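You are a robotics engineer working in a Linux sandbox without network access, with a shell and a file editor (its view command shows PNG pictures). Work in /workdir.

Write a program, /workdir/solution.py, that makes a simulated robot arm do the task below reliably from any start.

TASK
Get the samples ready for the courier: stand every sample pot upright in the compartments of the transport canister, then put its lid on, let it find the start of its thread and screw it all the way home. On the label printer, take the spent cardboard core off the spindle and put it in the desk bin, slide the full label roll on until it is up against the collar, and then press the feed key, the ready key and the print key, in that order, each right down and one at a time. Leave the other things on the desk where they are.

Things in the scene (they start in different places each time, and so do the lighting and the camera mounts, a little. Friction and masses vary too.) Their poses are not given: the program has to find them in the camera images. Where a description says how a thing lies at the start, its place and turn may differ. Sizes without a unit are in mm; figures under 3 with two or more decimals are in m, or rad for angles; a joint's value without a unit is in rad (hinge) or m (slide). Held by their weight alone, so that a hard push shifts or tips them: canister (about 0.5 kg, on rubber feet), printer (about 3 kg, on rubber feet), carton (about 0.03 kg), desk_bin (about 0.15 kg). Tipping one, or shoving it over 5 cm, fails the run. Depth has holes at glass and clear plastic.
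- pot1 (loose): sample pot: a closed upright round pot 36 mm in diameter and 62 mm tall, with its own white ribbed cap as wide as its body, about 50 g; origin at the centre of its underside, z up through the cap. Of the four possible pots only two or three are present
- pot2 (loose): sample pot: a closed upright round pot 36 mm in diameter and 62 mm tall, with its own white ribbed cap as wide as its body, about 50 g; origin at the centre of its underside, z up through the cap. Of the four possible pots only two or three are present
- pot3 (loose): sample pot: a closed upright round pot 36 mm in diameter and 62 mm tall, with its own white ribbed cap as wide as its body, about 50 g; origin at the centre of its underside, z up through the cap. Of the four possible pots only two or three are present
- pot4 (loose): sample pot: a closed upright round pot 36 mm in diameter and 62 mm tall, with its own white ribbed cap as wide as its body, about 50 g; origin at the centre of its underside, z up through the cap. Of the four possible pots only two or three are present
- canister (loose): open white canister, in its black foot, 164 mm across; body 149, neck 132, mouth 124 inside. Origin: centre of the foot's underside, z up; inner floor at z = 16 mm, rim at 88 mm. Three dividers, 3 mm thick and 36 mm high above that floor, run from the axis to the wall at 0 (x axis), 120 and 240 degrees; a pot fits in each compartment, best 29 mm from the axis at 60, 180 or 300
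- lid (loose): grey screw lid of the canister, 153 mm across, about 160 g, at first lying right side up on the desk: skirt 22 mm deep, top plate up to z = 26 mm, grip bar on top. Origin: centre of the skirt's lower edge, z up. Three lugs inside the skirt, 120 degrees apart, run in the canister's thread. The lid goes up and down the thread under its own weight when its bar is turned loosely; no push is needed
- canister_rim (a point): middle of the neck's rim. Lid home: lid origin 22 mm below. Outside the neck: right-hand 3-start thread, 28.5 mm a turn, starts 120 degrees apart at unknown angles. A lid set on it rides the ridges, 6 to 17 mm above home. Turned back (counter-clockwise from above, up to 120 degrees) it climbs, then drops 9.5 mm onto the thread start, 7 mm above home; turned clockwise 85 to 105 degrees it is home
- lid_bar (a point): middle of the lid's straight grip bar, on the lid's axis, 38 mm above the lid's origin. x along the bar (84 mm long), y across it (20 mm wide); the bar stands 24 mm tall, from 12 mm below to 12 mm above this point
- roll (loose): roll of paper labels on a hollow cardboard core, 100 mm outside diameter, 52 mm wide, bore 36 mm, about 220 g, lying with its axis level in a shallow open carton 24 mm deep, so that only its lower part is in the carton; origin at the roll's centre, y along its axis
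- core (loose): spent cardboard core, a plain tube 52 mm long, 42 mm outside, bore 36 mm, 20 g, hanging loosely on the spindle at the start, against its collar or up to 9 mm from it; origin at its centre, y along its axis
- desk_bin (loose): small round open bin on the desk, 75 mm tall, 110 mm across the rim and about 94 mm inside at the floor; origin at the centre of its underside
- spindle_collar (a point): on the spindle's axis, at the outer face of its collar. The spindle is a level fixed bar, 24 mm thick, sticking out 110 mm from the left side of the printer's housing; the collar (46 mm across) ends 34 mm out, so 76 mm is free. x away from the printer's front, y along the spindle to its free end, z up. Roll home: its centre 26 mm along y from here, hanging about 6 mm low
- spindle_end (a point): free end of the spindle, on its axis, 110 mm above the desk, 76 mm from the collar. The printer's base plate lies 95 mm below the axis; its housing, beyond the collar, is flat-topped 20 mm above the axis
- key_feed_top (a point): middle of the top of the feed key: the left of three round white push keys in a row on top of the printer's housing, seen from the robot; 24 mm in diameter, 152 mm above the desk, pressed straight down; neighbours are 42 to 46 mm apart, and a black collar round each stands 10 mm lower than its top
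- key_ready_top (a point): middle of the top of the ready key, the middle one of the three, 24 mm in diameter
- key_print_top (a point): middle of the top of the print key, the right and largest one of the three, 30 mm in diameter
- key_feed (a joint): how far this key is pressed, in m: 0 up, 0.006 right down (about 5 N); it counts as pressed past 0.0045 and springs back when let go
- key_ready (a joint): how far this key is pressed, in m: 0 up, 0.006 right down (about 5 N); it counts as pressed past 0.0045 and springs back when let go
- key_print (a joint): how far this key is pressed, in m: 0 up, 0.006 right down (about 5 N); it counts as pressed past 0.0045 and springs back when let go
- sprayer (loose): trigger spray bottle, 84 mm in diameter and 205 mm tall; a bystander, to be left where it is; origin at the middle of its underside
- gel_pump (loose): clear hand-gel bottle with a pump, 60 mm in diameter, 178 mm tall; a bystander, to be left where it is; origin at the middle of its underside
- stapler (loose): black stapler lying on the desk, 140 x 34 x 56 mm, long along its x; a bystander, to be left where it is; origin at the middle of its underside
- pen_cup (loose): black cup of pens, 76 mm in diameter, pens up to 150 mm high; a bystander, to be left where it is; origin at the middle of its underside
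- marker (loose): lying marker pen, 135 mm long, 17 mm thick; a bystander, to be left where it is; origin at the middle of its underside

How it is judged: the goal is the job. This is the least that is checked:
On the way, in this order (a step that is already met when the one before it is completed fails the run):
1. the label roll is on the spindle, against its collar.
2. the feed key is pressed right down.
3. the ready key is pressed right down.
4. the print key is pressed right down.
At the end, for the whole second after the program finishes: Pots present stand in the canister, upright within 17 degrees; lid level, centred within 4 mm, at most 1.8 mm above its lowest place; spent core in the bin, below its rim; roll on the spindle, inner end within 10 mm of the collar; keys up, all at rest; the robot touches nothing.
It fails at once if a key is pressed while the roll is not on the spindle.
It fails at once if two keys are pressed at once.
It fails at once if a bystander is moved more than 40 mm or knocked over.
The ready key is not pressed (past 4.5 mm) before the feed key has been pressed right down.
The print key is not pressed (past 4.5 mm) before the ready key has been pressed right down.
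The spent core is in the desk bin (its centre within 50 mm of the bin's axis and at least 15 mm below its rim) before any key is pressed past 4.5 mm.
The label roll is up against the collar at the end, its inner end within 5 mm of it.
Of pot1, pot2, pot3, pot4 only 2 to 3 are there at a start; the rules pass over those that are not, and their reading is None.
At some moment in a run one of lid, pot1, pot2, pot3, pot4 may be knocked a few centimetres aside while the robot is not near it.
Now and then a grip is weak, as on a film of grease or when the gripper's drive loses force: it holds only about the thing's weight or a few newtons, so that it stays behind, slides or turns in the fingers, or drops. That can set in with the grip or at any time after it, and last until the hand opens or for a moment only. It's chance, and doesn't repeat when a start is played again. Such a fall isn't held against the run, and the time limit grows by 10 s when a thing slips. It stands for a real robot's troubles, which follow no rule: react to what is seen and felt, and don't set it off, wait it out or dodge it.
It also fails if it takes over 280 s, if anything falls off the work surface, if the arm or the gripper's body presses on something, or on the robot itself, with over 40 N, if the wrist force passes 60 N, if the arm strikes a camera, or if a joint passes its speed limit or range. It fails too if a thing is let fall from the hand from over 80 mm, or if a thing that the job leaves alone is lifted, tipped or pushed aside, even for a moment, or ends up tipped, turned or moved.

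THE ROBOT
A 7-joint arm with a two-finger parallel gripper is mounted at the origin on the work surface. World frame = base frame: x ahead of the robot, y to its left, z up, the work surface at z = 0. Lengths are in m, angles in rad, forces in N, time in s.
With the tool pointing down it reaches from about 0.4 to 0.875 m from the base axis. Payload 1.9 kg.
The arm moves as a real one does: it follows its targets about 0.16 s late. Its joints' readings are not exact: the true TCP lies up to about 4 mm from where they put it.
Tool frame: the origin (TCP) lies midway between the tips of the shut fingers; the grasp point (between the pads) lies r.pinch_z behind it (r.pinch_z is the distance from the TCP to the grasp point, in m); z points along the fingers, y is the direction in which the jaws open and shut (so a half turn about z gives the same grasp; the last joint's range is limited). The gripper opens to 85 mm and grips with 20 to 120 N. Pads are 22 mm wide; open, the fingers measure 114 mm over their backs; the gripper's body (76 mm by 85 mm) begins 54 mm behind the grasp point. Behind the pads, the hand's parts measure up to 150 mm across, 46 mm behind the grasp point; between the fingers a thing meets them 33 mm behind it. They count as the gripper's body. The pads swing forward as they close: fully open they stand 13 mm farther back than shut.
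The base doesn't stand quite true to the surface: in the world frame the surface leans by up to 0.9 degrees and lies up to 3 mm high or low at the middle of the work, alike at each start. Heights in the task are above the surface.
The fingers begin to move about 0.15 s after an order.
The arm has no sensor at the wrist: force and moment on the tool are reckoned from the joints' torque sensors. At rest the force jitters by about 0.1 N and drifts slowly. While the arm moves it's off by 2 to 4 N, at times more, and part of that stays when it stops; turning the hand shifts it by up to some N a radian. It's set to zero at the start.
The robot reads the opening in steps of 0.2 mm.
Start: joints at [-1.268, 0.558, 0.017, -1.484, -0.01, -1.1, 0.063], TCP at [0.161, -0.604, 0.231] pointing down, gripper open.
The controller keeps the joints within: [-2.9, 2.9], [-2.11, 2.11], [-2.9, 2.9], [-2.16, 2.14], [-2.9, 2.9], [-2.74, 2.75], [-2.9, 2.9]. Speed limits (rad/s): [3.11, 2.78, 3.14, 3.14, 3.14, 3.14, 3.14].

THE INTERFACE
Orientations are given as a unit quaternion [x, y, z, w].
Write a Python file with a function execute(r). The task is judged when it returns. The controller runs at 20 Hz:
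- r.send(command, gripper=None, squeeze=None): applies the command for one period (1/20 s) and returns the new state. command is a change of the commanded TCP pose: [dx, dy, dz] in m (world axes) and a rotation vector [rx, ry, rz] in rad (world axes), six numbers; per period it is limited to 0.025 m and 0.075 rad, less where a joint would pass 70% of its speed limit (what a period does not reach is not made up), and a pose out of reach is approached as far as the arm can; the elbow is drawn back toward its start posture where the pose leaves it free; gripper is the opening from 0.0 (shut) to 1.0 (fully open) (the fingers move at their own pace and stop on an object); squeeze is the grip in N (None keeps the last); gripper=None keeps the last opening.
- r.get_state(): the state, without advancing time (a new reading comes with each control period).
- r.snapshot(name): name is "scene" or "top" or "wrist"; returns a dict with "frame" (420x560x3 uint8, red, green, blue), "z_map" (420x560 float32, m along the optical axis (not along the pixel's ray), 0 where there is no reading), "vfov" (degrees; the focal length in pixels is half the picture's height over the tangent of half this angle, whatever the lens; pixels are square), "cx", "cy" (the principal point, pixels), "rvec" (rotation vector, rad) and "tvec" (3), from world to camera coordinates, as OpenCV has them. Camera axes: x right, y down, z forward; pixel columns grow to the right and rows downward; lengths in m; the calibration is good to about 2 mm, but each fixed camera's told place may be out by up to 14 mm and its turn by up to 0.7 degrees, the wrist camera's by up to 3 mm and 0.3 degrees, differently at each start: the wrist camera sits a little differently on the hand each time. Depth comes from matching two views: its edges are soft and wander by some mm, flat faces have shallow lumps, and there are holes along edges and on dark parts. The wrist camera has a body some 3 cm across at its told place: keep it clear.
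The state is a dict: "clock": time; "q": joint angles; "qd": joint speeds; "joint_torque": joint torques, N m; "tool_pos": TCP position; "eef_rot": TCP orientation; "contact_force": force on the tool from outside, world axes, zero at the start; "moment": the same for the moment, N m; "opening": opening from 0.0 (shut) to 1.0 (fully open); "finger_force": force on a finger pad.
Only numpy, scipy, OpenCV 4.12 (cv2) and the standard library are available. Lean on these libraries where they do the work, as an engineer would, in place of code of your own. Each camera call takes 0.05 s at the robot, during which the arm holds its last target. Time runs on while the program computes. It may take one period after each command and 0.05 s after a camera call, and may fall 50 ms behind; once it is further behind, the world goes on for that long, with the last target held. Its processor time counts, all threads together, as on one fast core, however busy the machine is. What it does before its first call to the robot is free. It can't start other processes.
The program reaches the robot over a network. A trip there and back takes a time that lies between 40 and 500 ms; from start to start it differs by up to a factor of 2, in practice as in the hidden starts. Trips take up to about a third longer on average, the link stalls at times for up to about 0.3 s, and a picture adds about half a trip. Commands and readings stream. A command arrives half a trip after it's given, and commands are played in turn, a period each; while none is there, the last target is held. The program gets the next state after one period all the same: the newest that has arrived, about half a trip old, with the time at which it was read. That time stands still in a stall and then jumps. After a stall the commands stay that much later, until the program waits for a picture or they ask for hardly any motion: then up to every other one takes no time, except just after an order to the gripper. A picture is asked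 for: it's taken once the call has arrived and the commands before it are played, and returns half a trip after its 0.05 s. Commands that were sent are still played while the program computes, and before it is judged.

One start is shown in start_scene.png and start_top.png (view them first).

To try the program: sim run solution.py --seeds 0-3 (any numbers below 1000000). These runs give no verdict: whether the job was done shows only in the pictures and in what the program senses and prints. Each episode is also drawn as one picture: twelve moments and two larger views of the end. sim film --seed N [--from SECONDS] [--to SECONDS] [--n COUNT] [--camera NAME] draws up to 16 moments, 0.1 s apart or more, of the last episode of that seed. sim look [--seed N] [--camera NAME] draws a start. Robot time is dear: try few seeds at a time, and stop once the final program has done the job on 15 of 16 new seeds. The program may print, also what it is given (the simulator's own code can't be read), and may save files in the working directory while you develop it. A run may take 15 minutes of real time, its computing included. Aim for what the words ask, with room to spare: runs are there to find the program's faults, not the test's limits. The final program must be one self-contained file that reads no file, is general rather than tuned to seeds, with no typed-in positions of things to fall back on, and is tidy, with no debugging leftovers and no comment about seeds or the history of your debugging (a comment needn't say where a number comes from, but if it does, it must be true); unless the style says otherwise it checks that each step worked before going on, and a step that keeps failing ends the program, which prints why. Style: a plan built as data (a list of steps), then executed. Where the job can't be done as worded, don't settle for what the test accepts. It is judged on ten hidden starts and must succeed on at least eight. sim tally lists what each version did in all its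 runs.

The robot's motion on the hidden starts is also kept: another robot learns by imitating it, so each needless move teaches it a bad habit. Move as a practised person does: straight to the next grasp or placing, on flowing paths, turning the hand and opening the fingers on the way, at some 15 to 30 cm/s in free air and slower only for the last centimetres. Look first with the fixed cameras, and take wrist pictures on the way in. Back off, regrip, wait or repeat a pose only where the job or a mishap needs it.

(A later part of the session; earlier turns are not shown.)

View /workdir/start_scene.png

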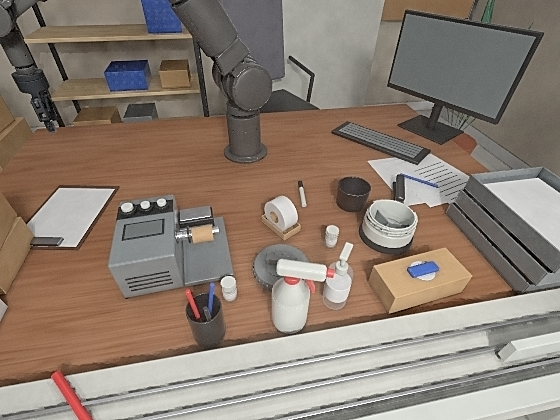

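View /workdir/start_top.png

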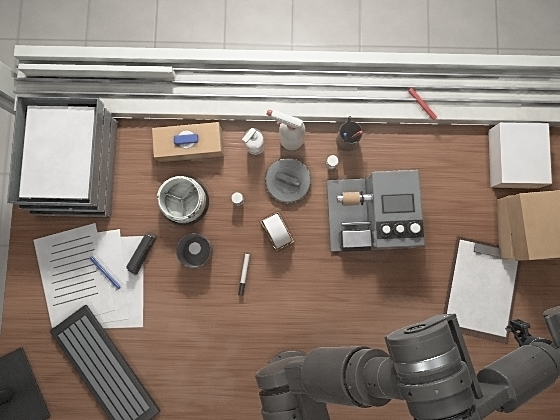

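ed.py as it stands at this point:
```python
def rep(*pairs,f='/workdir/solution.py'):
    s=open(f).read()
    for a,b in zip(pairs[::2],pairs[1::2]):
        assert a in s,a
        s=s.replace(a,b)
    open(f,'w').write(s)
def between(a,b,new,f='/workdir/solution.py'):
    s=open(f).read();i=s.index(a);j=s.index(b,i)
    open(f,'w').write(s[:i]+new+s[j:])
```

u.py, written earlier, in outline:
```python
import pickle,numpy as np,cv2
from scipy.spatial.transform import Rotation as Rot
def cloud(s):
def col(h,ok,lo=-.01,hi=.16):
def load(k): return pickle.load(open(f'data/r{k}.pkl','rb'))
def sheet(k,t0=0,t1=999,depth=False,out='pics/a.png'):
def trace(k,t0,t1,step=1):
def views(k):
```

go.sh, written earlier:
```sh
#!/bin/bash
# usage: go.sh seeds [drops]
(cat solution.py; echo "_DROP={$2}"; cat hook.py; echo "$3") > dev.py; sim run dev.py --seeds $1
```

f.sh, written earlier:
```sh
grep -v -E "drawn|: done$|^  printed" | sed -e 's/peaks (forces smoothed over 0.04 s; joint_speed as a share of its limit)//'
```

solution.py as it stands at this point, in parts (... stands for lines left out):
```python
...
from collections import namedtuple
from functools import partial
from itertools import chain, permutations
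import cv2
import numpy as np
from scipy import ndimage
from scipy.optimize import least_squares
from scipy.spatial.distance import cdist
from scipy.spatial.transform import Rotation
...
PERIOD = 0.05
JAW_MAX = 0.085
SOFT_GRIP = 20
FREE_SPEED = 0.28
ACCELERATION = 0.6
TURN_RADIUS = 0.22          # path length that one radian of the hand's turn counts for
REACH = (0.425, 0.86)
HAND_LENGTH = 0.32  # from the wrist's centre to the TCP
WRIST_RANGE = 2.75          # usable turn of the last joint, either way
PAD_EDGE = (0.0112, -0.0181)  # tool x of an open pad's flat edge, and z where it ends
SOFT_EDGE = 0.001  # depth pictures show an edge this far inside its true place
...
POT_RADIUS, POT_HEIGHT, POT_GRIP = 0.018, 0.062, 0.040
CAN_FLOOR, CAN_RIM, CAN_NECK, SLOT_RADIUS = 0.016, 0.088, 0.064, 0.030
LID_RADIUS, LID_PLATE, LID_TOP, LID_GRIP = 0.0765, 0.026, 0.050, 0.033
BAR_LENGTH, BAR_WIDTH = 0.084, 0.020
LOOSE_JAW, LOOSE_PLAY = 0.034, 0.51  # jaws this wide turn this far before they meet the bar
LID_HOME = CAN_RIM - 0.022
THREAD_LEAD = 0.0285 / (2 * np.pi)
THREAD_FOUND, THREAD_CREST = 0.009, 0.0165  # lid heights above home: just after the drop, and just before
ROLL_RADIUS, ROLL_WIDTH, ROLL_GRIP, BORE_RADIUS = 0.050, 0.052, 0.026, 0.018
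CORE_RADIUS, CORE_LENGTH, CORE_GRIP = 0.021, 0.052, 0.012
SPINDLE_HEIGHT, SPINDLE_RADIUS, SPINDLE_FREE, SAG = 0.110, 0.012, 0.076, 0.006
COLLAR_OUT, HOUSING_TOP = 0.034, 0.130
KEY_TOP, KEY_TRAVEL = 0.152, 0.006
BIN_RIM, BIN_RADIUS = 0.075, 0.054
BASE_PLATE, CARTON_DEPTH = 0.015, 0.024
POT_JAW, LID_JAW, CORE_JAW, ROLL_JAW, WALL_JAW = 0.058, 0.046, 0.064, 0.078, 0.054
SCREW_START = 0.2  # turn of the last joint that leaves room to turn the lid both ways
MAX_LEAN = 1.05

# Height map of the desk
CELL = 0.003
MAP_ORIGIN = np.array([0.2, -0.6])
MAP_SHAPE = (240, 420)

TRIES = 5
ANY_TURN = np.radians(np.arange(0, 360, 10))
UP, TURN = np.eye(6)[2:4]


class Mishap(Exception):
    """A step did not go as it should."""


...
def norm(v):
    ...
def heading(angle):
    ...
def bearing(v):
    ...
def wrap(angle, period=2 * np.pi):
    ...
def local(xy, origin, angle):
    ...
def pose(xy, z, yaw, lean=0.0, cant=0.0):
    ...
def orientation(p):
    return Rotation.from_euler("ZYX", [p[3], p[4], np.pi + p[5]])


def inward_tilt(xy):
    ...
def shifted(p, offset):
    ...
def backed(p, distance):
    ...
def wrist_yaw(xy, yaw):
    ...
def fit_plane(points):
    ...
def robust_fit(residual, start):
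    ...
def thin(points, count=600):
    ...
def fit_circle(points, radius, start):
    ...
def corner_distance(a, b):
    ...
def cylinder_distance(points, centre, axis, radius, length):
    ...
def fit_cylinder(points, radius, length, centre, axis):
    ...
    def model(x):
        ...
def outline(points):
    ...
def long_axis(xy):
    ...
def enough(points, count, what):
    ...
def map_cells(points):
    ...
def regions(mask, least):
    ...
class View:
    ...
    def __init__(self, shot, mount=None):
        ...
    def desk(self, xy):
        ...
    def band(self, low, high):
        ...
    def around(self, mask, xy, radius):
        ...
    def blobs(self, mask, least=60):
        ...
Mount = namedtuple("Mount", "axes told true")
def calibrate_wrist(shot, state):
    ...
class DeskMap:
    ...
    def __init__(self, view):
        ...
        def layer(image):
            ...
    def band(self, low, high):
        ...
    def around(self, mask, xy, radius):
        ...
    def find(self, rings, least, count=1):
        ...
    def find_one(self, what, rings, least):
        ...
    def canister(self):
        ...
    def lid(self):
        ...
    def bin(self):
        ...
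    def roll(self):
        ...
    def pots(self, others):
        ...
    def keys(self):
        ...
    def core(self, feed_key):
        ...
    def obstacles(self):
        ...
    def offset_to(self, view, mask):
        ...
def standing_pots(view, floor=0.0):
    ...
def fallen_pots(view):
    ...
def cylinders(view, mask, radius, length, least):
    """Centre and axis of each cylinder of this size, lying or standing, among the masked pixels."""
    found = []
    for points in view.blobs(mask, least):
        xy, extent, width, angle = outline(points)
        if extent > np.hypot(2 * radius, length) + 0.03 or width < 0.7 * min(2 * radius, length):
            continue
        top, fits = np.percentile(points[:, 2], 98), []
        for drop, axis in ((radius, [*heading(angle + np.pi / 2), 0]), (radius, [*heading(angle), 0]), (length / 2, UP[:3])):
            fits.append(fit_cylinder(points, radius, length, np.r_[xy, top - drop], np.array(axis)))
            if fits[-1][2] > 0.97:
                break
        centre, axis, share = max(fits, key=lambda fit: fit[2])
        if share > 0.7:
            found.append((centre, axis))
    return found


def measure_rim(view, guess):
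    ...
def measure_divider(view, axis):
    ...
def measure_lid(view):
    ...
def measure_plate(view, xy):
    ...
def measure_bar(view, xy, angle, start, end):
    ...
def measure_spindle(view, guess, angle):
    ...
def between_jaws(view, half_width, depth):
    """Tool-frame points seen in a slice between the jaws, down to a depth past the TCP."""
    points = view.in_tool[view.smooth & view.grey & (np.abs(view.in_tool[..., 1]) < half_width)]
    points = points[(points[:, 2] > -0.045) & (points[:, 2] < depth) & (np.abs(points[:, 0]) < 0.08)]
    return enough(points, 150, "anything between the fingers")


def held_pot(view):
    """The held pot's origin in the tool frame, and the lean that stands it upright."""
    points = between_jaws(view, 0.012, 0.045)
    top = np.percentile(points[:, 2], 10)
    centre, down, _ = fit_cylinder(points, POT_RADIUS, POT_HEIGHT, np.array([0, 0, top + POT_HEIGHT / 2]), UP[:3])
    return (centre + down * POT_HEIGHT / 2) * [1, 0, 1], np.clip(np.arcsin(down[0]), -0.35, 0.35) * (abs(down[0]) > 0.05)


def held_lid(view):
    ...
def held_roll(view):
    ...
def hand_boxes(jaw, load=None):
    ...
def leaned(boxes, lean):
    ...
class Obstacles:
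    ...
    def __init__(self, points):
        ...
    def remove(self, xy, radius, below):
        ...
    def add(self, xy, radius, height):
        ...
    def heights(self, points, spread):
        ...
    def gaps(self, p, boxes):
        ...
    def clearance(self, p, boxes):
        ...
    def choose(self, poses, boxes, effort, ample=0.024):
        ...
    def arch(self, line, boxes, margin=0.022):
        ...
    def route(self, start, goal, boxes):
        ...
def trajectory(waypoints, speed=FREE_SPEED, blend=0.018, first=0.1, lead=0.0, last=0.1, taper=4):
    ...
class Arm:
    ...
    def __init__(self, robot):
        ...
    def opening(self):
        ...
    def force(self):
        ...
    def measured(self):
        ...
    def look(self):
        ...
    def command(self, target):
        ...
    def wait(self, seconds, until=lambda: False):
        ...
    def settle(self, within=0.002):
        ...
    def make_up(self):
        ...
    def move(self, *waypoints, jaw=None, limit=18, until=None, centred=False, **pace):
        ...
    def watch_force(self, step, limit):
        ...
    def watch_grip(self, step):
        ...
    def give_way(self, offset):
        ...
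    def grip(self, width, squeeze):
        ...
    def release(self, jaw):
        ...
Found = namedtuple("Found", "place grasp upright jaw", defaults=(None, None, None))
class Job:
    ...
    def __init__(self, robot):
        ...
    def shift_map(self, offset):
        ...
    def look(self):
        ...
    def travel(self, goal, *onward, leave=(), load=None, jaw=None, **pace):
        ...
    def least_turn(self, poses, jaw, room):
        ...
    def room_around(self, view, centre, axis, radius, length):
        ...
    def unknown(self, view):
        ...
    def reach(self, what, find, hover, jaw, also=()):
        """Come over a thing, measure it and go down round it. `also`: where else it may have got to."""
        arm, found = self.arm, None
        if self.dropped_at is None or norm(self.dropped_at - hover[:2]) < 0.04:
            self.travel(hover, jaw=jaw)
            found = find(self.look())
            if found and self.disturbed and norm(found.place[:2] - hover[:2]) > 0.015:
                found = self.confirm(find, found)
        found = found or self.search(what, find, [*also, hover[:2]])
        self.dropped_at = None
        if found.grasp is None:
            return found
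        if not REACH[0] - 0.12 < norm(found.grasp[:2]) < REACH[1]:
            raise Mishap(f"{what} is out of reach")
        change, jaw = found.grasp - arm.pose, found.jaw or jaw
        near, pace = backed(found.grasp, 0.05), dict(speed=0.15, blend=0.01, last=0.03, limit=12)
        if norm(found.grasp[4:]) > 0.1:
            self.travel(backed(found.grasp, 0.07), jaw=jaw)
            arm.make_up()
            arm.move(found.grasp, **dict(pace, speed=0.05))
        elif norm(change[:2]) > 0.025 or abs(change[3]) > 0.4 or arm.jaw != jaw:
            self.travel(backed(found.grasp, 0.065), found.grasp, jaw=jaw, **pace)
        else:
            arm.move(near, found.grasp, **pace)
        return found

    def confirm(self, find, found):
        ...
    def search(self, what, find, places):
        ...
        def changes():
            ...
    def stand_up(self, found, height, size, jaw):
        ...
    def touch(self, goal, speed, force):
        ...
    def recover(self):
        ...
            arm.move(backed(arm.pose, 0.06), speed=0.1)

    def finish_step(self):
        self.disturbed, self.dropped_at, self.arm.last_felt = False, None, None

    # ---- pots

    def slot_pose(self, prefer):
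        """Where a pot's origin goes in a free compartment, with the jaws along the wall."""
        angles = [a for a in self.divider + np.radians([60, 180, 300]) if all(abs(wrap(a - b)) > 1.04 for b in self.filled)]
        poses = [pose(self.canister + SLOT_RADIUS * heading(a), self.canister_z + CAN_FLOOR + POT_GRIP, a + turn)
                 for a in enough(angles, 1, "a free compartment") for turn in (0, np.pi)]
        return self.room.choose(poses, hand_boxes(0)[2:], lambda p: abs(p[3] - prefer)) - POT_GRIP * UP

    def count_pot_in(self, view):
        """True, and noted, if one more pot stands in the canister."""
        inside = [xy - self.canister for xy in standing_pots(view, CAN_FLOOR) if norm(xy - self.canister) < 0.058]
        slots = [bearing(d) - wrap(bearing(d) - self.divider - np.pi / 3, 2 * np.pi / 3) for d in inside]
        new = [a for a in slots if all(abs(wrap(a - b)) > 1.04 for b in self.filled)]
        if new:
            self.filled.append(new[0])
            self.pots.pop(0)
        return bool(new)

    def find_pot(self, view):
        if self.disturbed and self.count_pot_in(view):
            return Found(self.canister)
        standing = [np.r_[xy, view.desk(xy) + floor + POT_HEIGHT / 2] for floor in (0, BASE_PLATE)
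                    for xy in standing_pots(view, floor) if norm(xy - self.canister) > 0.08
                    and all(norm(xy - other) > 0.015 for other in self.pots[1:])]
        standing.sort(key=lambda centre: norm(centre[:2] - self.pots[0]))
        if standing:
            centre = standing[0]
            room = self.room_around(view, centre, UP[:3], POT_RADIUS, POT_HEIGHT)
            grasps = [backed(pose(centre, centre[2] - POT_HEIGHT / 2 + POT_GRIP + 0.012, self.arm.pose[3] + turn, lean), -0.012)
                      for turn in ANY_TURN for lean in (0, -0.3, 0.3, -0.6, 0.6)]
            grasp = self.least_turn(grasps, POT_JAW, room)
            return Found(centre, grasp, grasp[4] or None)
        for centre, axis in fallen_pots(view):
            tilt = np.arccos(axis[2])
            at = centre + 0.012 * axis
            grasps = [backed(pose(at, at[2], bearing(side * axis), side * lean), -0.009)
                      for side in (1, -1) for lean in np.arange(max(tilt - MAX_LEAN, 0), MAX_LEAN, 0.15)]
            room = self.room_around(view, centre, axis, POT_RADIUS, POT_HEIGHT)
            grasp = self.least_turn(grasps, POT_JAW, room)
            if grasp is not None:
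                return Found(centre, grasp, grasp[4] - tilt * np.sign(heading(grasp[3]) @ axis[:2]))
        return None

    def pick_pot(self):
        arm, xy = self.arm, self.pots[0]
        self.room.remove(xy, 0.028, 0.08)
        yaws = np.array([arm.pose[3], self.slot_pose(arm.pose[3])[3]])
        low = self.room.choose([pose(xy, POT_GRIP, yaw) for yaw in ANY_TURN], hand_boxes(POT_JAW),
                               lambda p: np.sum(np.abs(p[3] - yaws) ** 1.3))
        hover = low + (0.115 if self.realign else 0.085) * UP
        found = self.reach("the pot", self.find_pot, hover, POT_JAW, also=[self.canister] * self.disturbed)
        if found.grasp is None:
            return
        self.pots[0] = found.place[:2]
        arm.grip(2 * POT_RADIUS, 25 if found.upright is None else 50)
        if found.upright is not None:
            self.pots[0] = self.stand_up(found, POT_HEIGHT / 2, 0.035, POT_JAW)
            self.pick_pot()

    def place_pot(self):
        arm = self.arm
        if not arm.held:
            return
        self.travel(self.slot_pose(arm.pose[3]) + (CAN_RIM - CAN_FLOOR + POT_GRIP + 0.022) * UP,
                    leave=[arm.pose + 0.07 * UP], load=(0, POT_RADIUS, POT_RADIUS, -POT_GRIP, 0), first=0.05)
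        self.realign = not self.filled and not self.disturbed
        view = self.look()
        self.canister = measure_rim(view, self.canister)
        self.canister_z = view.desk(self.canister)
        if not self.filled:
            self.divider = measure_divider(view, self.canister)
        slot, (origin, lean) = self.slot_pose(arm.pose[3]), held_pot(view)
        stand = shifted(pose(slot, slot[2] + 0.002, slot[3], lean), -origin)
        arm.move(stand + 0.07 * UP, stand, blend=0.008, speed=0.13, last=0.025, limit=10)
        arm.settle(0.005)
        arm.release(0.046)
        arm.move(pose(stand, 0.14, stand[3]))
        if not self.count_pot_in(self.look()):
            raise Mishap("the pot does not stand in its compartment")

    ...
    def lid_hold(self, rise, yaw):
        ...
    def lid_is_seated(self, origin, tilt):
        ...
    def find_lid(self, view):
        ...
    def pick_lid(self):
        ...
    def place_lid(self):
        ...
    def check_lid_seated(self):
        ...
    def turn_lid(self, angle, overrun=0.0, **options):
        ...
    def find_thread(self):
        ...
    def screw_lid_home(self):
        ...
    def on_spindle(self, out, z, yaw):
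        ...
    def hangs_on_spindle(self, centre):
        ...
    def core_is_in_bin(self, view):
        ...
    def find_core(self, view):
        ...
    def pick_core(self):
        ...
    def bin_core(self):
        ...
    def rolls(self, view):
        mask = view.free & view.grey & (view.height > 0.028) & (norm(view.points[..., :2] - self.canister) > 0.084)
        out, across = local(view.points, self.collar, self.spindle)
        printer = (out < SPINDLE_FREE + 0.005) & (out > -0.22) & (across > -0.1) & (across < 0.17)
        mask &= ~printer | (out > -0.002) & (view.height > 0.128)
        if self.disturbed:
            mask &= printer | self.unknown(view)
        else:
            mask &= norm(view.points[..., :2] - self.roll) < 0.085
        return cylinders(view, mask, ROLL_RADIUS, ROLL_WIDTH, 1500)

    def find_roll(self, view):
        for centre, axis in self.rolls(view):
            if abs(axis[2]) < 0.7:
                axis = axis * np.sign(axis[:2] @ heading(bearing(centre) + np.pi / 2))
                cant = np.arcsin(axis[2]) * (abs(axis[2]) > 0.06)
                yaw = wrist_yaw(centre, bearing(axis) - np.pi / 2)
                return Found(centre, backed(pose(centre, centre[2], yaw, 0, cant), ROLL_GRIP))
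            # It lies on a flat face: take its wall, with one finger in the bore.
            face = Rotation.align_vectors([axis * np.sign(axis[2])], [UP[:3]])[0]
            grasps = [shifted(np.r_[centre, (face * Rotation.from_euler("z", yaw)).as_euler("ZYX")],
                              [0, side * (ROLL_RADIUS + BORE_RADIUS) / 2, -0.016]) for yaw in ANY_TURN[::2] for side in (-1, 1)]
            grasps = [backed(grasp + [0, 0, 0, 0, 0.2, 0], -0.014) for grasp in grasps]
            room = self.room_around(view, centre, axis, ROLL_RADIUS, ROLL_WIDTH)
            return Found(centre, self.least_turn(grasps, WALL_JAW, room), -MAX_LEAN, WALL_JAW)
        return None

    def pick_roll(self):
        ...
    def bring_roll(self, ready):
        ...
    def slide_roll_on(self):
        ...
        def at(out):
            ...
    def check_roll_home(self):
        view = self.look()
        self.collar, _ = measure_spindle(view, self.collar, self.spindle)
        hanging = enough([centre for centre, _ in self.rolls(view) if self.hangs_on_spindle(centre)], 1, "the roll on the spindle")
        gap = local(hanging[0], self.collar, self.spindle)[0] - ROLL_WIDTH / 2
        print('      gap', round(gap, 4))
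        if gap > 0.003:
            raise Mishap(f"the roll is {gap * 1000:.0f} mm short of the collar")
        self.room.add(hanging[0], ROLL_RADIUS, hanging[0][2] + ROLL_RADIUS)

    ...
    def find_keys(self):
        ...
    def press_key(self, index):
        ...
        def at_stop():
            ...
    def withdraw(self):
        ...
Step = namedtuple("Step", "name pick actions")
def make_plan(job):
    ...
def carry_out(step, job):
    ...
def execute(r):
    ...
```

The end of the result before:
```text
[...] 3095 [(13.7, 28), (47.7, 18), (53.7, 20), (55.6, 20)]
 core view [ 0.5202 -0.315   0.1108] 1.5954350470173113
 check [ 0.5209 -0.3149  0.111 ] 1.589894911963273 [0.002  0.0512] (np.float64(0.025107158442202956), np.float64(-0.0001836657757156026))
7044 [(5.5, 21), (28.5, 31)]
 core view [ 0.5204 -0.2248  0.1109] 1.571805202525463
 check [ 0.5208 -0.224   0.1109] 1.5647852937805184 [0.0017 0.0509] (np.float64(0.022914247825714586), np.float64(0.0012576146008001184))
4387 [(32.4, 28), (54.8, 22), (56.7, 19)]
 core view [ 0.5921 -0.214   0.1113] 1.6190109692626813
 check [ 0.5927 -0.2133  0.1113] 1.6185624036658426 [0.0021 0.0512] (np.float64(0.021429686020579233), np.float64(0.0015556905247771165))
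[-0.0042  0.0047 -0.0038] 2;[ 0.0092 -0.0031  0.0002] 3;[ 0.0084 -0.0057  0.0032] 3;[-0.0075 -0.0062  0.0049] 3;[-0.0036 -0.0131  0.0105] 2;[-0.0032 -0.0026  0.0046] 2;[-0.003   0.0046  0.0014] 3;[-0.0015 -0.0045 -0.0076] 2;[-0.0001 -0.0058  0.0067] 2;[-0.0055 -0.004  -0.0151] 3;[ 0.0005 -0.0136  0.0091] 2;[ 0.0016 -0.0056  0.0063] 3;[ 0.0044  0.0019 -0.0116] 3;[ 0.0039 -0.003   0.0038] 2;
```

```bash
cd /workdir; python3 - <<'E'
from ed import *
rep("        gap = local(hanging[0], self.collar, self.spindle)[0] - ROLL_WIDTH / 2\n",
"        crown = view.around(view.band(0.14, 0.165) & view.free, hanging[0][:2], ROLL_RADIUS)\n        gap = np.percentile(local(crown, self.collar, self.spindle)[0], [1, 99]).mean() - ROLL_WIDTH / 2\n",
"gap > 0.003:","gap > 0.0032:","ROLL_RADIUS, ROLL_WIDTH, 1500","ROLL_RADIUS, ROLL_WIDTH - 2 * SOFT_EDGE, 1500")
E
python3 -c "
from u import *
trace('7044',28.1,28.8);print();trace('3095',13.3,14);print();trace('4096',39.5,40.3);print();trace('4387',31.6,32.8,2)"; ./go.sh 4,6,10 | ./f.sh
```

```text
28.12 [632.6 176.3  30.5] [-0.1 -0.4  6.5] yaw -47 F [-2.3  0.8  1.4] Mz 0.03 g 0 46.0 0
28.18 [632.6 176.3  32. ] [-0.1 -0.4  2.7] yaw -47 F [-2.2  0.5  2. ] Mz 0.01 g 0 46.0 0
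28.23 [632.6 176.3  32. ] [-0.  -0.4  1.5] yaw -47 F [-1.5  1.7  1.5] Mz 0.10 g 0 46.0 0
28.28 [632.6 176.3  32. ] [-0.  -0.4  0.5] yaw -47 F [-1.2  1.4  1.6] Mz 0.08 g 0 45.5 0
28.32 [632.6 176.3  32. ] [-0.1 -0.4  0.2] yaw -47 F [-0.6  1.6  1.5] Mz 0.09 g 0 40.2 0
28.38 [632.6 176.3  32. ] [-0.2 -0.5 -0.2] yaw -47 F [-0.8  1.4  1.2] Mz 0.09 g 0 32.9 0
28.43 [632.6 176.3  32. ] [-0.4 -0.5 -0.5] yaw -47 F [-0.7  1.2  1.3] Mz 0.06 g 0 25.3 0
28.48 [632.6 176.3  32. ] [-0.4 -0.5 -0.6] yaw -47 F [-4.4  0.1  7.2] Mz -0.07 g 0 19.3 21
28.52 [632.6 176.3  32.9] [-0.3 -0.5 -1.6] yaw -47 F [-9.6  2.8 29.8] Mz 0.08 g 0 19.3 24
28.57 [632.6 176.3  35. ] [-0.1 -0.6 -3.7] yaw -47 F [-7.7  1.7 22.5] Mz 0.09 g 0 19.3 23
28.62 [632.6 176.3  38.7] [ 0.  -0.5 -7.3] yaw -47 F [-4.3  3.4 21.5] Mz 0.11 g 0 19.3 23
28.68 [632.6 176.3  43.4] [ -0.   -0.5 -12.1] yaw -47 F [-2.  3. 17.] Mz 0.10 g 0 19.3 22
28.73 [632.6 176.3  49.4] [ -0.   -0.5 -18. ] yaw -47 F [0.6 2.8 4.6] Mz 0.13 g 0 19.3 21
28.77 [632.6 176.3  57. ] [ -0.4  -0.6 -25.4] yaw -47 F [-1.4  2.5 -2.1] Mz 0.16 g 0 19.3 20

13.34 [620.  274.4  38.1] [-0.  -0.4  0.3] yaw -130 F [-0.9  6.4 -1.4] Mz 0.56 g 0 55.6 0
13.39 [620.  274.4  38.1] [-0.  -0.4  0.1] yaw -130 F [-1.2  5.9 -1. ] Mz 0.52 g 0 48.5 0
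13.43 [620.  274.4  38.1] [-0.1 -0.5 -0. ] yaw -130 F [-1.   6.1 -0.8] Mz 0.54 g 0 42.3 0
13.48 [620.  274.4  38.1] [-0.2 -0.6 -0.2] yaw -130 F [-3.3  6.  17.5] Mz 0.54 g 0 35.2 19
13.54 [620.  274.4  38.9] [-0.1 -0.5 -1. ] yaw -130 F [-4.7  5.6 12. ] Mz 0.49 g 0 35.2 21
13.59 [620.  274.4  41.1] [ 0.  -0.5 -3.2] yaw -130 F [-6.8  5.6 18.8] Mz 0.53 g 0 35.2 21
13.64 [620.  274.4  44.7] [ 0.1 -0.4 -6.8] yaw -130 F [-8.7  5.5 23.7] Mz 0.55 g 0 35.2 21
13.69 [620.  274.4  49.4] [  0.2  -0.4 -11.6] yaw -130 F [-8.8  6.  26. ] Mz 0.58 g 0 35.2 22
13.74 [620.  274.4  55.4] [  0.3  -0.4 -17.6] yaw -130 F [-8.1  5.5 21.2] Mz 0.58 g 0 35.2 21
13.78 [620.  274.3  63. ] [  0.5  -0.4 -25. ] yaw -130 F [-2.6  6.5  3.6] Mz 0.62 g 0 35.2 20
13.84 [620.  274.3  72. ] [  0.2  -0.2 -33.6] yaw -130 F [-1.7  7.3 -2. ] Mz 0.65 g 0 34.9 20
13.89 [620.1 273.9  82.4] [ -0.3   0.  -42.2] yaw -130 F [-1.4  6.2 -2.4] Mz 0.54 g 0 34.9 20
13.94 [620.4 272.7  92. ] [ -1.7   0.7 -48.2] yaw -130 F [-2.1  8.6 -2.3] Mz 0.76 g 0 34.9 20
13.99 [621.  270.7  99.9] [ -3.3   2.2 -50.6] yaw -130 F [-1.2  8.  -4.7] Mz 0.70 g 0 34.9 20

39.55 [ 595.1 -282.5   93.5] [ 0.  -0.3  2.2] yaw -91 F [-0.2 -0.9  1.3] Mz -0.03 g 0 63.9 0
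39.60 [ 595.1 -282.5   93.5] [ 0.  -0.3  1. ] yaw -91 F [-0.5 -1.5  2.2] Mz -0.05 g 0 63.9 0
39.65 [ 595.1 -282.5   93.5] [ 0.1 -0.3  0.4] yaw -91 F [-0.3 -0.9  1.8] Mz -0.04 g 0 61.6 0
39.70 [ 595.1 -282.5   93.5] [ 0.1 -0.3  0.1] yaw -91 F [-0.9 -0.9  1.7] Mz -0.06 g 0 54.7 0
39.75 [ 595.1 -282.5   93.5] [-0.  -0.4 -0.1] yaw -91 F [-1.1 -0.6  1.6] Mz -0.06 g 0 47.1 0
39.80 [ 595.1 -282.5   93.5] [-0.1 -0.4 -0.3] yaw -91 F [-2.4  1.5 10.4] Mz -0.07 g 0 40.2 24
39.85 [ 595.1 -282.    94.1] [ 0.1 -0.9 -0.9] yaw -91 F [-3.5  1.5 12.1] Mz -0.07 g 0 40.2 23
39.90 [ 595.1 -280.4   95.7] [ 0.2 -2.6 -2.5] yaw -91 F [-5.9  3.3 16.7] Mz -0.07 g 0 40.2 23
39.94 [ 595.1 -277.2   97.3] [ 0.2 -5.8 -4.2] yaw -91 F [-8.4  4.9 20.9] Mz -0.08 g 0 40.2 24
40.00 [ 595.2 -272.6   97.9] [  0.1 -10.5  -4.9] yaw -91 F [-7.4  6.  29. ] Mz -0.06 g 0 40.2 24
40.05 [ 595.2 -267.6   98. ] [  0.1 -15.4  -5. ] yaw -91 F [-6.   3.8 25.1] Mz -0.04 g 0 40.2 24
40.10 [ 595.3 -262.6   98. ] [ -0.1 -20.3  -4.9] yaw -91 F [-1.  -3.  11.9] Mz -0.04 g 0 40.2 23
40.15 [ 595.4 -257.6   98. ] [ -0.6 -24.5  -4.7] yaw -91 F [ 0.5 -2.5  4.2] Mz -0.12 g 0 40.2 22
40.20 [ 595.4 -252.6   98. ] [ -1.5 -28.3  -4.4] yaw -91 F [ 1.8 -1.4  4. ] Mz -0.05 g 0 40.2 22
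40.25 [ 595.5 -247.7   98. ] [ -2.6 -31.4  -4. ] yaw -91 F [ 0.4 -0.6  0. ] Mz 0.01 g 0 40.2 22
40.30 [ 595.6 -242.7   98. ] [ -3.5 -32.7  -3.5] yaw -91 F [-0.7 -1.   0.7] Mz -0.03 g 0 40.2 22

31.62 [462.9 431.   94.9] [ 0.6 -4.7  3.5] yaw 13 F [ 3.6 -6.3  4. ] Mz 1.15 g 34 34.0 3
31.73 [462.7 431.1  94.9] [ 0.4 -4.9  3.3] yaw 9 F [ 2.7 -5.6  3.2] Mz 1.08 g 34 34.0 4
31.82 [462.5 431.3  94.9] [ 0.2 -4.8  3.3] yaw 6 F [ 3.2 -6.1  5.5] Mz 1.04 g 34 34.0 4
31.93 [462.5 431.4  94.9] [ 0.1 -4.7  3.4] yaw 4 F [ 1.9 -5.   4.1] Mz 1.02 g 34 34.0 4
32.02 [462.4 431.4  94.9] [ 0.2 -4.8  3.4] yaw 2 F [ 3.  -5.7  3.7] Mz 0.90 g 34 34.0 4
32.12 [462.3 431.5  94.9] [ 0.2 -4.9  3.3] yaw -0 F [ 2.8 -6.1  4.3] Mz 0.93 g 34 34.0 4
32.23 [462.3 431.6  94.9] [ 0.3 -4.9  3.3] yaw -2 F [ 4.5 -5.7  5.3] Mz 0.60 g 34 34.0 4
32.33 [462.3 431.6  94.9] [-0.6 -3.7  2.9] yaw -3 F [  4.3 -11.6  13.9] Mz 1.12 g 34 34.0 7
32.42 [462.3 431.6  95.1] [-0.6 -3.5  2.3] yaw -4 F [  2.6 -12.6  25.2] Mz 1.45 g 46 34.0 13
32.52 [462.3 431.6  95.7] [-0.4 -3.1  1.8] yaw -5 F [  5.4 -10.4  19.4] Mz 1.27 g 46 34.0 12
32.62 [462.3 431.6  96.8] [-1.5 -0.9  0.4] yaw -5 F [-1.7 -4.6  0.9] Mz 0.76 g 46 41.2 0
32.73 [462.3 431.6 100.1] [-1.9  1.4 -3.4] yaw -3 F [-1.4 -4.6 -0.7] Mz 0.80 g 46 46.0 0
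seed 4: ran (84.34 s, 0.32 s of it while the program computed)
  : {'wrist_N': 24.0, 'joint_speed': 0.35}
     44.6 s  screw the lid on: it slipped out of the fingers
          gap -0.0
    The job is done.
    rec 2362
seed 6: ran (61.92 s, 0.11 s of it while the program computed)
  : {'wrist_N': 20.78, 'joint_speed': 0.36}
          gap 0.0009
    The job is done.
    rec 6351
    weak 26 [(14.95, 9.0, 154), (15.31, 8.5, 154), (15.46, 8.5, 152), (15.62, 8.5, 148), (15.77, 8.5, 129), (15.92, 8.5, 108), (16.07, 8.5, 88), (16.22, 8.5, 73), (16.37, 8.5, 64)]
seed 10: ran (76.63 s, 0.35 s of it while the program computed)
  : {'wrist_N': 27.24, 'joint_speed': 0.36}
          gap 0.0002
    The job is done.
    rec 6017
3 run
```

```bash
cd /workdir; python3 -c "
from u import *
sheet('2362',9,52);sheet('6017',20,42,out='pics/b.png');trace('2362',43,44.8,2)"
```

View /workdir/pics/a.png

View /workdir/pics/b.png

```text
43.03 [643.3 203.2  48. ] [ 0.5  2.7 34.6] yaw 38 F [9.5 1.8 0.9] Mz 0.49 g 46 46.0 0
43.13 [643.3 203.2  39.2] [ 0.3  1.1 28.6] yaw 38 F [ 8.9  0.3 -0.3] Mz 0.49 g 46 46.0 0
43.23 [643.3 203.2  33.2] [-0.   0.2 20.9] yaw 38 F [ 7.   2.2 -2.4] Mz 0.35 g 46 46.0 0
43.33 [643.3 203.2  29.3] [-0.3 -0.3 14.4] yaw 38 F [ 7.8  2.1 -1.4] Mz 0.40 g 46 46.0 0
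43.43 [643.3 203.2  28.5] [-0.2 -0.3  8.2] yaw 38 F [7.5 1.5 0.8] Mz 0.38 g 0 46.0 0
43.53 [643.3 203.2  30. ] [-0.1 -0.4  2.3] yaw 38 F [9.9 1.1 1.5] Mz 0.53 g 0 46.0 0
43.63 [643.3 203.2  30. ] [-0.1 -0.4  0.4] yaw 38 F [8.9 1.9 1.8] Mz 0.46 g 0 44.6 0
43.73 [643.3 203.2  30. ] [-0.  -0.3  0.3] yaw 38 F [8.7 2.1 1.5] Mz 0.45 g 0 30.3 0
43.83 [643.3 203.2  30. ] [ 0.1 -0.3  0.3] yaw 38 F [9.3 2.5 8.4] Mz 0.50 g 0 19.3 22
43.93 [643.3 203.2  33. ] [ 0.1 -0.4 -2.6] yaw 38 F [7.2 1.6 9.1] Mz 0.51 g 0 19.3 22
44.03 [643.3 203.2  41.1] [  0.2  -0.3 -10.8] yaw 38 F [ 6.8  1.6 10. ] Mz 0.52 g 0 19.3 22
44.13 [643.3 203.2  54.4] [  0.2  -0.3 -24.1] yaw 38 F [10.   1.4 -1.3] Mz 0.50 g 0 19.3 21
44.23 [643.3 203.2  73.5] [ -1.8  -0.8 -38.9] yaw 38 F [ 9.5  2.8 -4.8] Mz 0.49 g 0 19.3 20
44.33 [643.3 203.2  98.5] [ -3.8  -1.5 -52.2] yaw 38 F [ 7.5  2.1 -1.6] Mz 0.38 g 0 18.9 19
44.43 [643.3 203.2 123.4] [ -5.3  -2.4 -59.2] yaw 38 F [ 8.4  1.2 -3.1] Mz 0.47 g 0 3.7 0
44.53 [643.3 203.2 137.3] [ -4.4  -1.9 -49.8] yaw 38 F [ 8.   0.3 -0.3] Mz 0.44 g 0 0.0 0
44.63 [643.3 203.2 140. ] [ -3.5  -1.4 -28.5] yaw 38 F [ 8.9  1.8 -0.6] Mz 0.46 g 0 0.0 0
44.73 [643.3 203.2 140. ] [ -2.5  -1.3 -10.4] yaw 38 F [ 7.8  0.2 -0.3] Mz 0.42 g 0 0.0 0
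```

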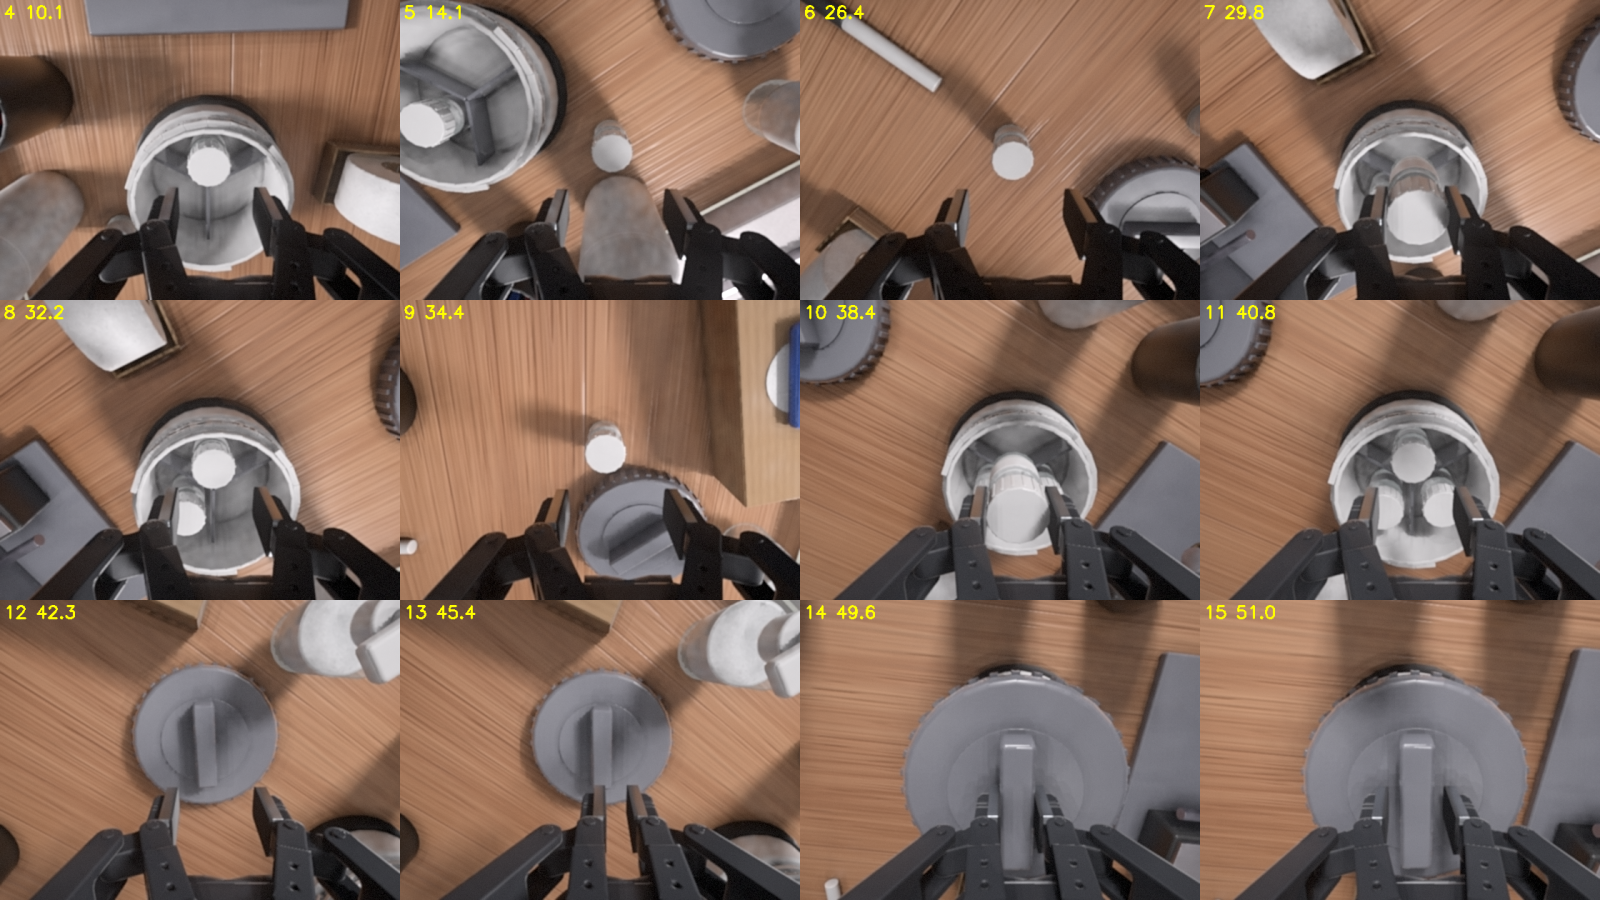

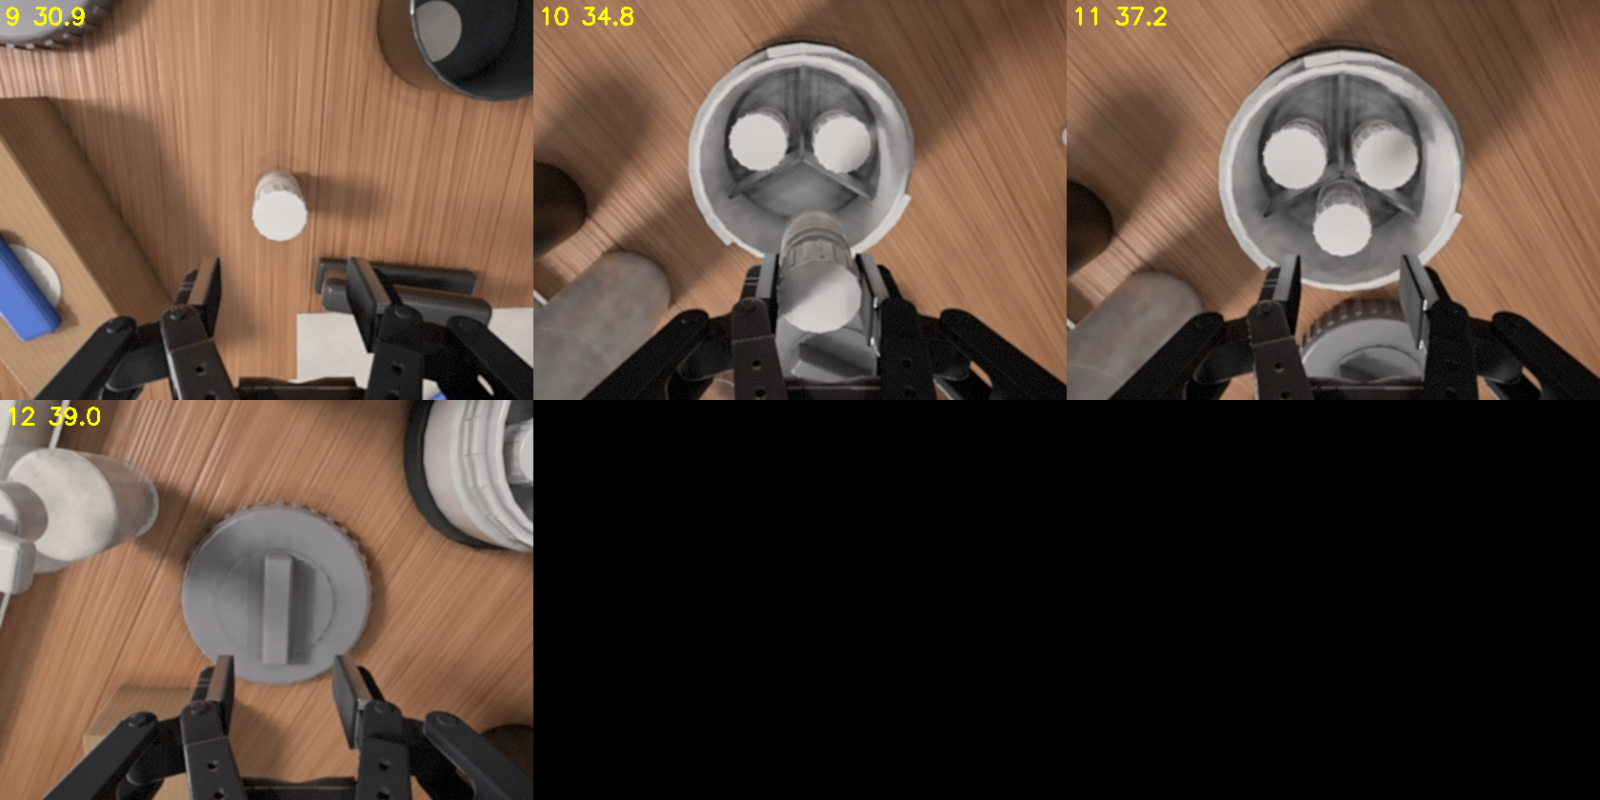

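```bash
cd /workdir; python3 - <<'E'
from ed import *
between("        near, pace = backed(found.grasp, 0.05)","        return found\n\n    def confirm",'''        pace = dict(speed=0.15, blend=0.01, last=0.03, limit=12)
        if found.upright is not None or abs(found.grasp[5]) > 0.1:
            self.travel(backed(found.grasp, 0.06) if abs(found.grasp[5]) > 0.1 else found.grasp + 0.06 * UP, jaw=jaw)
            arm.make_up()
            arm.move(found.grasp, **dict(pace, speed=0.05))
        elif norm(change[:2]) > 0.025 or norm(change[3:]) > 0.4 or arm.jaw != jaw:
            self.travel(found.grasp + 0.065 * UP, found.grasp, jaw=jaw, **pace)
        else:
            arm.move(found.grasp + 0.05 * UP, found.grasp, **pace)
''')
between("    def slot_pose","    def count_pot_in",'''    def slot_pose(self, lean=0.0):
        """Where a pot's origin goes in a free compartment: jaws along the wall, any lean toward the middle."""
        angles = [a for a in self.divider + np.radians([60, 180, 300]) if self.is_free(a)]
        turns = (0, np.pi) if abs(lean) < 0.1 else (np.pi * (lean > 0),)
        poses = [pose(self.canister + SLOT_RADIUS * heading(a), self.canister_z + CAN_FLOOR + POT_GRIP, a + turn)
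                 for a in enough(angles, 1, "a free compartment") for turn in turns]
        for p in poses:
            p[3] = bearing(p) + np.clip(wrap(p[3] - bearing(p)), 0.01 - WRIST_RANGE, WRIST_RANGE - 0.01)
        return self.room.choose(poses, hand_boxes(0)[2:], lambda p: abs(p[3] - self.arm.pose[3]) + 0.4 * abs(p[3] - bearing(p))) - POT_GRIP * UP

    def is_free(self, angle):
        return all(abs(wrap(angle - taken)) > np.pi / 3 for taken in self.filled)

    @staticmethod
    def pot_grasps(foot, yaw):
        """Ways to take a standing pot by its cap; the leaning ones keep the hand off a tall neighbour."""
        return [backed(pose(foot, foot[2] + POT_GRIP + 0.012, yaw + turn, lean), -0.012)
                for turn in ANY_TURN for lean in (0, -0.15, 0.15, -SLOT_LEAN, SLOT_LEAN, -0.6, 0.6)]

''')
between("            grasps = [backed(pose(centre, centre[2] - POT_HEIGHT / 2","        for centre, axis in fallen_pots",'''            grasp = self.least_turn(self.pot_grasps(centre - POT_HEIGHT / 2 * UP[:3], self.arm.pose[3]), POT_JAW, room)
            return Found(centre, grasp, grasp[4] if abs(grasp[4]) > SLOT_LEAN else None)
''')
rep("if all(abs(wrap(a - b)) > 1.04 for b in self.filled)]","if self.is_free(a)]",
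"self.slot_pose(arm.pose[3])[3]","self.slot_pose()[3]",
'''[pose(xy, POT_GRIP, yaw) for yaw in ANY_TURN], hand_boxes(POT_JAW),
                               lambda p: np.sum(np.abs(p[3] - yaws) ** 1.3))''','''self.pot_grasps([*xy, 0], 0), hand_boxes(POT_JAW),
                               lambda p: np.sum(np.abs(p[3] - yaws) ** 1.3) + 20 * abs(p[4]))''',
'''        self.travel(self.slot_pose(arm.pose[3]) + (CAN_RIM - CAN_FLOOR + POT_GRIP + 0.022) * UP,
''','''        lean = arm.gripped_at[4]
        self.travel(self.slot_pose(lean) + (CAN_RIM - CAN_FLOOR + POT_GRIP + 0.024) * UP + lean * LEAN,
''',"self.slot_pose(arm.pose[3]), held_pot(view)","self.slot_pose(lean), held_pot(view, lean)",
"def held_pot(view):","def held_pot(view, lean):",
"np.array([0, 0, top + POT_HEIGHT / 2]), UP[:3])","np.array([0.02 * lean, 0, top + POT_HEIGHT / 2]), np.array([lean, 0, 1]))",
"np.arcsin(down[0]), -0.35, 0.35","np.arcsin(down[0]), -0.4, 0.4",
"arm.move(pose(stand, 0.14, stand[3]))","arm.move(stand + 0.06 * UP, pose(stand, 0.14, stand[3]), blend=0.008)",
"UP, TURN = np.eye(6)[2:4]","UP, LEAN = np.eye(6)[[2, 4]]","grasp + [0, 0, 0, 0, 0.2, 0]","grasp + 0.2 * LEAN",
"MAX_LEAN = 1.05","SLOT_LEAN, MAX_LEAN = 0.3, 1.05  # most the hand may lean inside the canister, and over the desk",
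'''    return Rotation.from_euler("ZYX", [p[3], p[4], np.pi + p[5]])''','''    return Rotation.from_euler("ZYX", [p[3], p[4], np.pi + p[5]])''')
E
sed -i 's/print(.   \[test drop\].,st\[.clock.\])/print("   [test drop]",round(st["clock"],1))/' hook.py
cat > part.txt <<'E'
_mp=make_plan
def make_plan(job): return [s for s in _mp(job) if any(w in s.name for w in _ONLY)]
E
./go.sh 3,4,5,7 "1:1.0" "_ONLY=['pot']
$(cat part.txt)" | grep -v drawn
```

```text
seed 3: ran (41.48 s, 0.49 s of it while the program computed)
  peaks (forces smoothed over 0.04 s; joint_speed as a share of its limit): {'wrist_N': 9.77, 'joint_speed': 0.32}
  printed:
       [test drop] 5.9
      6.4 s  stand pot 1 in the canister: it slipped out of the fingers
     32.4 s  stand pot 1 in the canister: done
     39.9 s  stand pot 2 in the canister: done
    The job is done.
    rec 6831
    weak 6 [(14.18, 11.3, 11), (14.23, 11.1, 11), (14.28, 11.1, 11), (14.33, 11.0, 11), (14.38, 10.9, 12), (14.43, 10.6, 13)]
seed 4: ran (60.41 s, 0.84 s of it while the program computed)
  peaks (forces smoothed over 0.04 s; joint_speed as a share of its limit): {'wrist_N': 25.92, 'joint_speed': 0.36}
  printed:
       [test drop] 6.5
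      7.2 s  stand pot 1 in the canister: it slipped out of the fingers
     29.9 s  stand pot 1 in the canister: done
     50.5 s  stand pot 2 in the canister: done
     58.8 s  stand pot 3 in the canister: done
    The job is done.
    rec 2362
seed 5: ran (10.93 s, 0.11 s of it while the program computed)
  peaks (forces smoothed over 0.04 s; joint_speed as a share of its limit): {'wrist_N': 4.82, 'joint_speed': 0.17}
  printed:
       [test drop] 6.3
      6.8 s  stand pot 1 in the canister: it slipped out of the fingers
      8.6 s  stand pot 1 in the canister: there is no room for the hand
      8.9 s  stand pot 1 in the canister: there is no room for the hand
      9.2 s  stand pot 1 in the canister: there is no room for the hand
      9.4 s  stand pot 1 in the canister: there is no room for the hand
    Stopped: could not stand pot 1 in the canister in 5 tries: there is no room for the hand
    rec 4387
seed 7: ran (32.42 s, 0.11 s of it while the program computed)
  peaks (forces smoothed over 0.04 s; joint_speed as a share of its limit): {'wrist_N': 37.02, 'joint_speed': 0.35}
  printed:
       [test drop] 6.1
      6.6 s  stand pot 1 in the canister: it slipped out of the fingers
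     16.4 s  stand pot 1 in the canister: done
     23.5 s  stand pot 2 in the canister: done
     30.9 s  stand pot 3 in the canister: done
    The job is done.
    rec 7044
    weak 102 [(19.78, 11.3, 40), (20.38, 10.5, 116), (20.98, 10.5, 151), (21.78, 10.5, 129), (22.38, 10.5, 63), (27.52, 7.6, 102), (28.12, 7.6, 148), (28.93, 7.6, 148), (29.52, 7.6, 78)]
4 run
```

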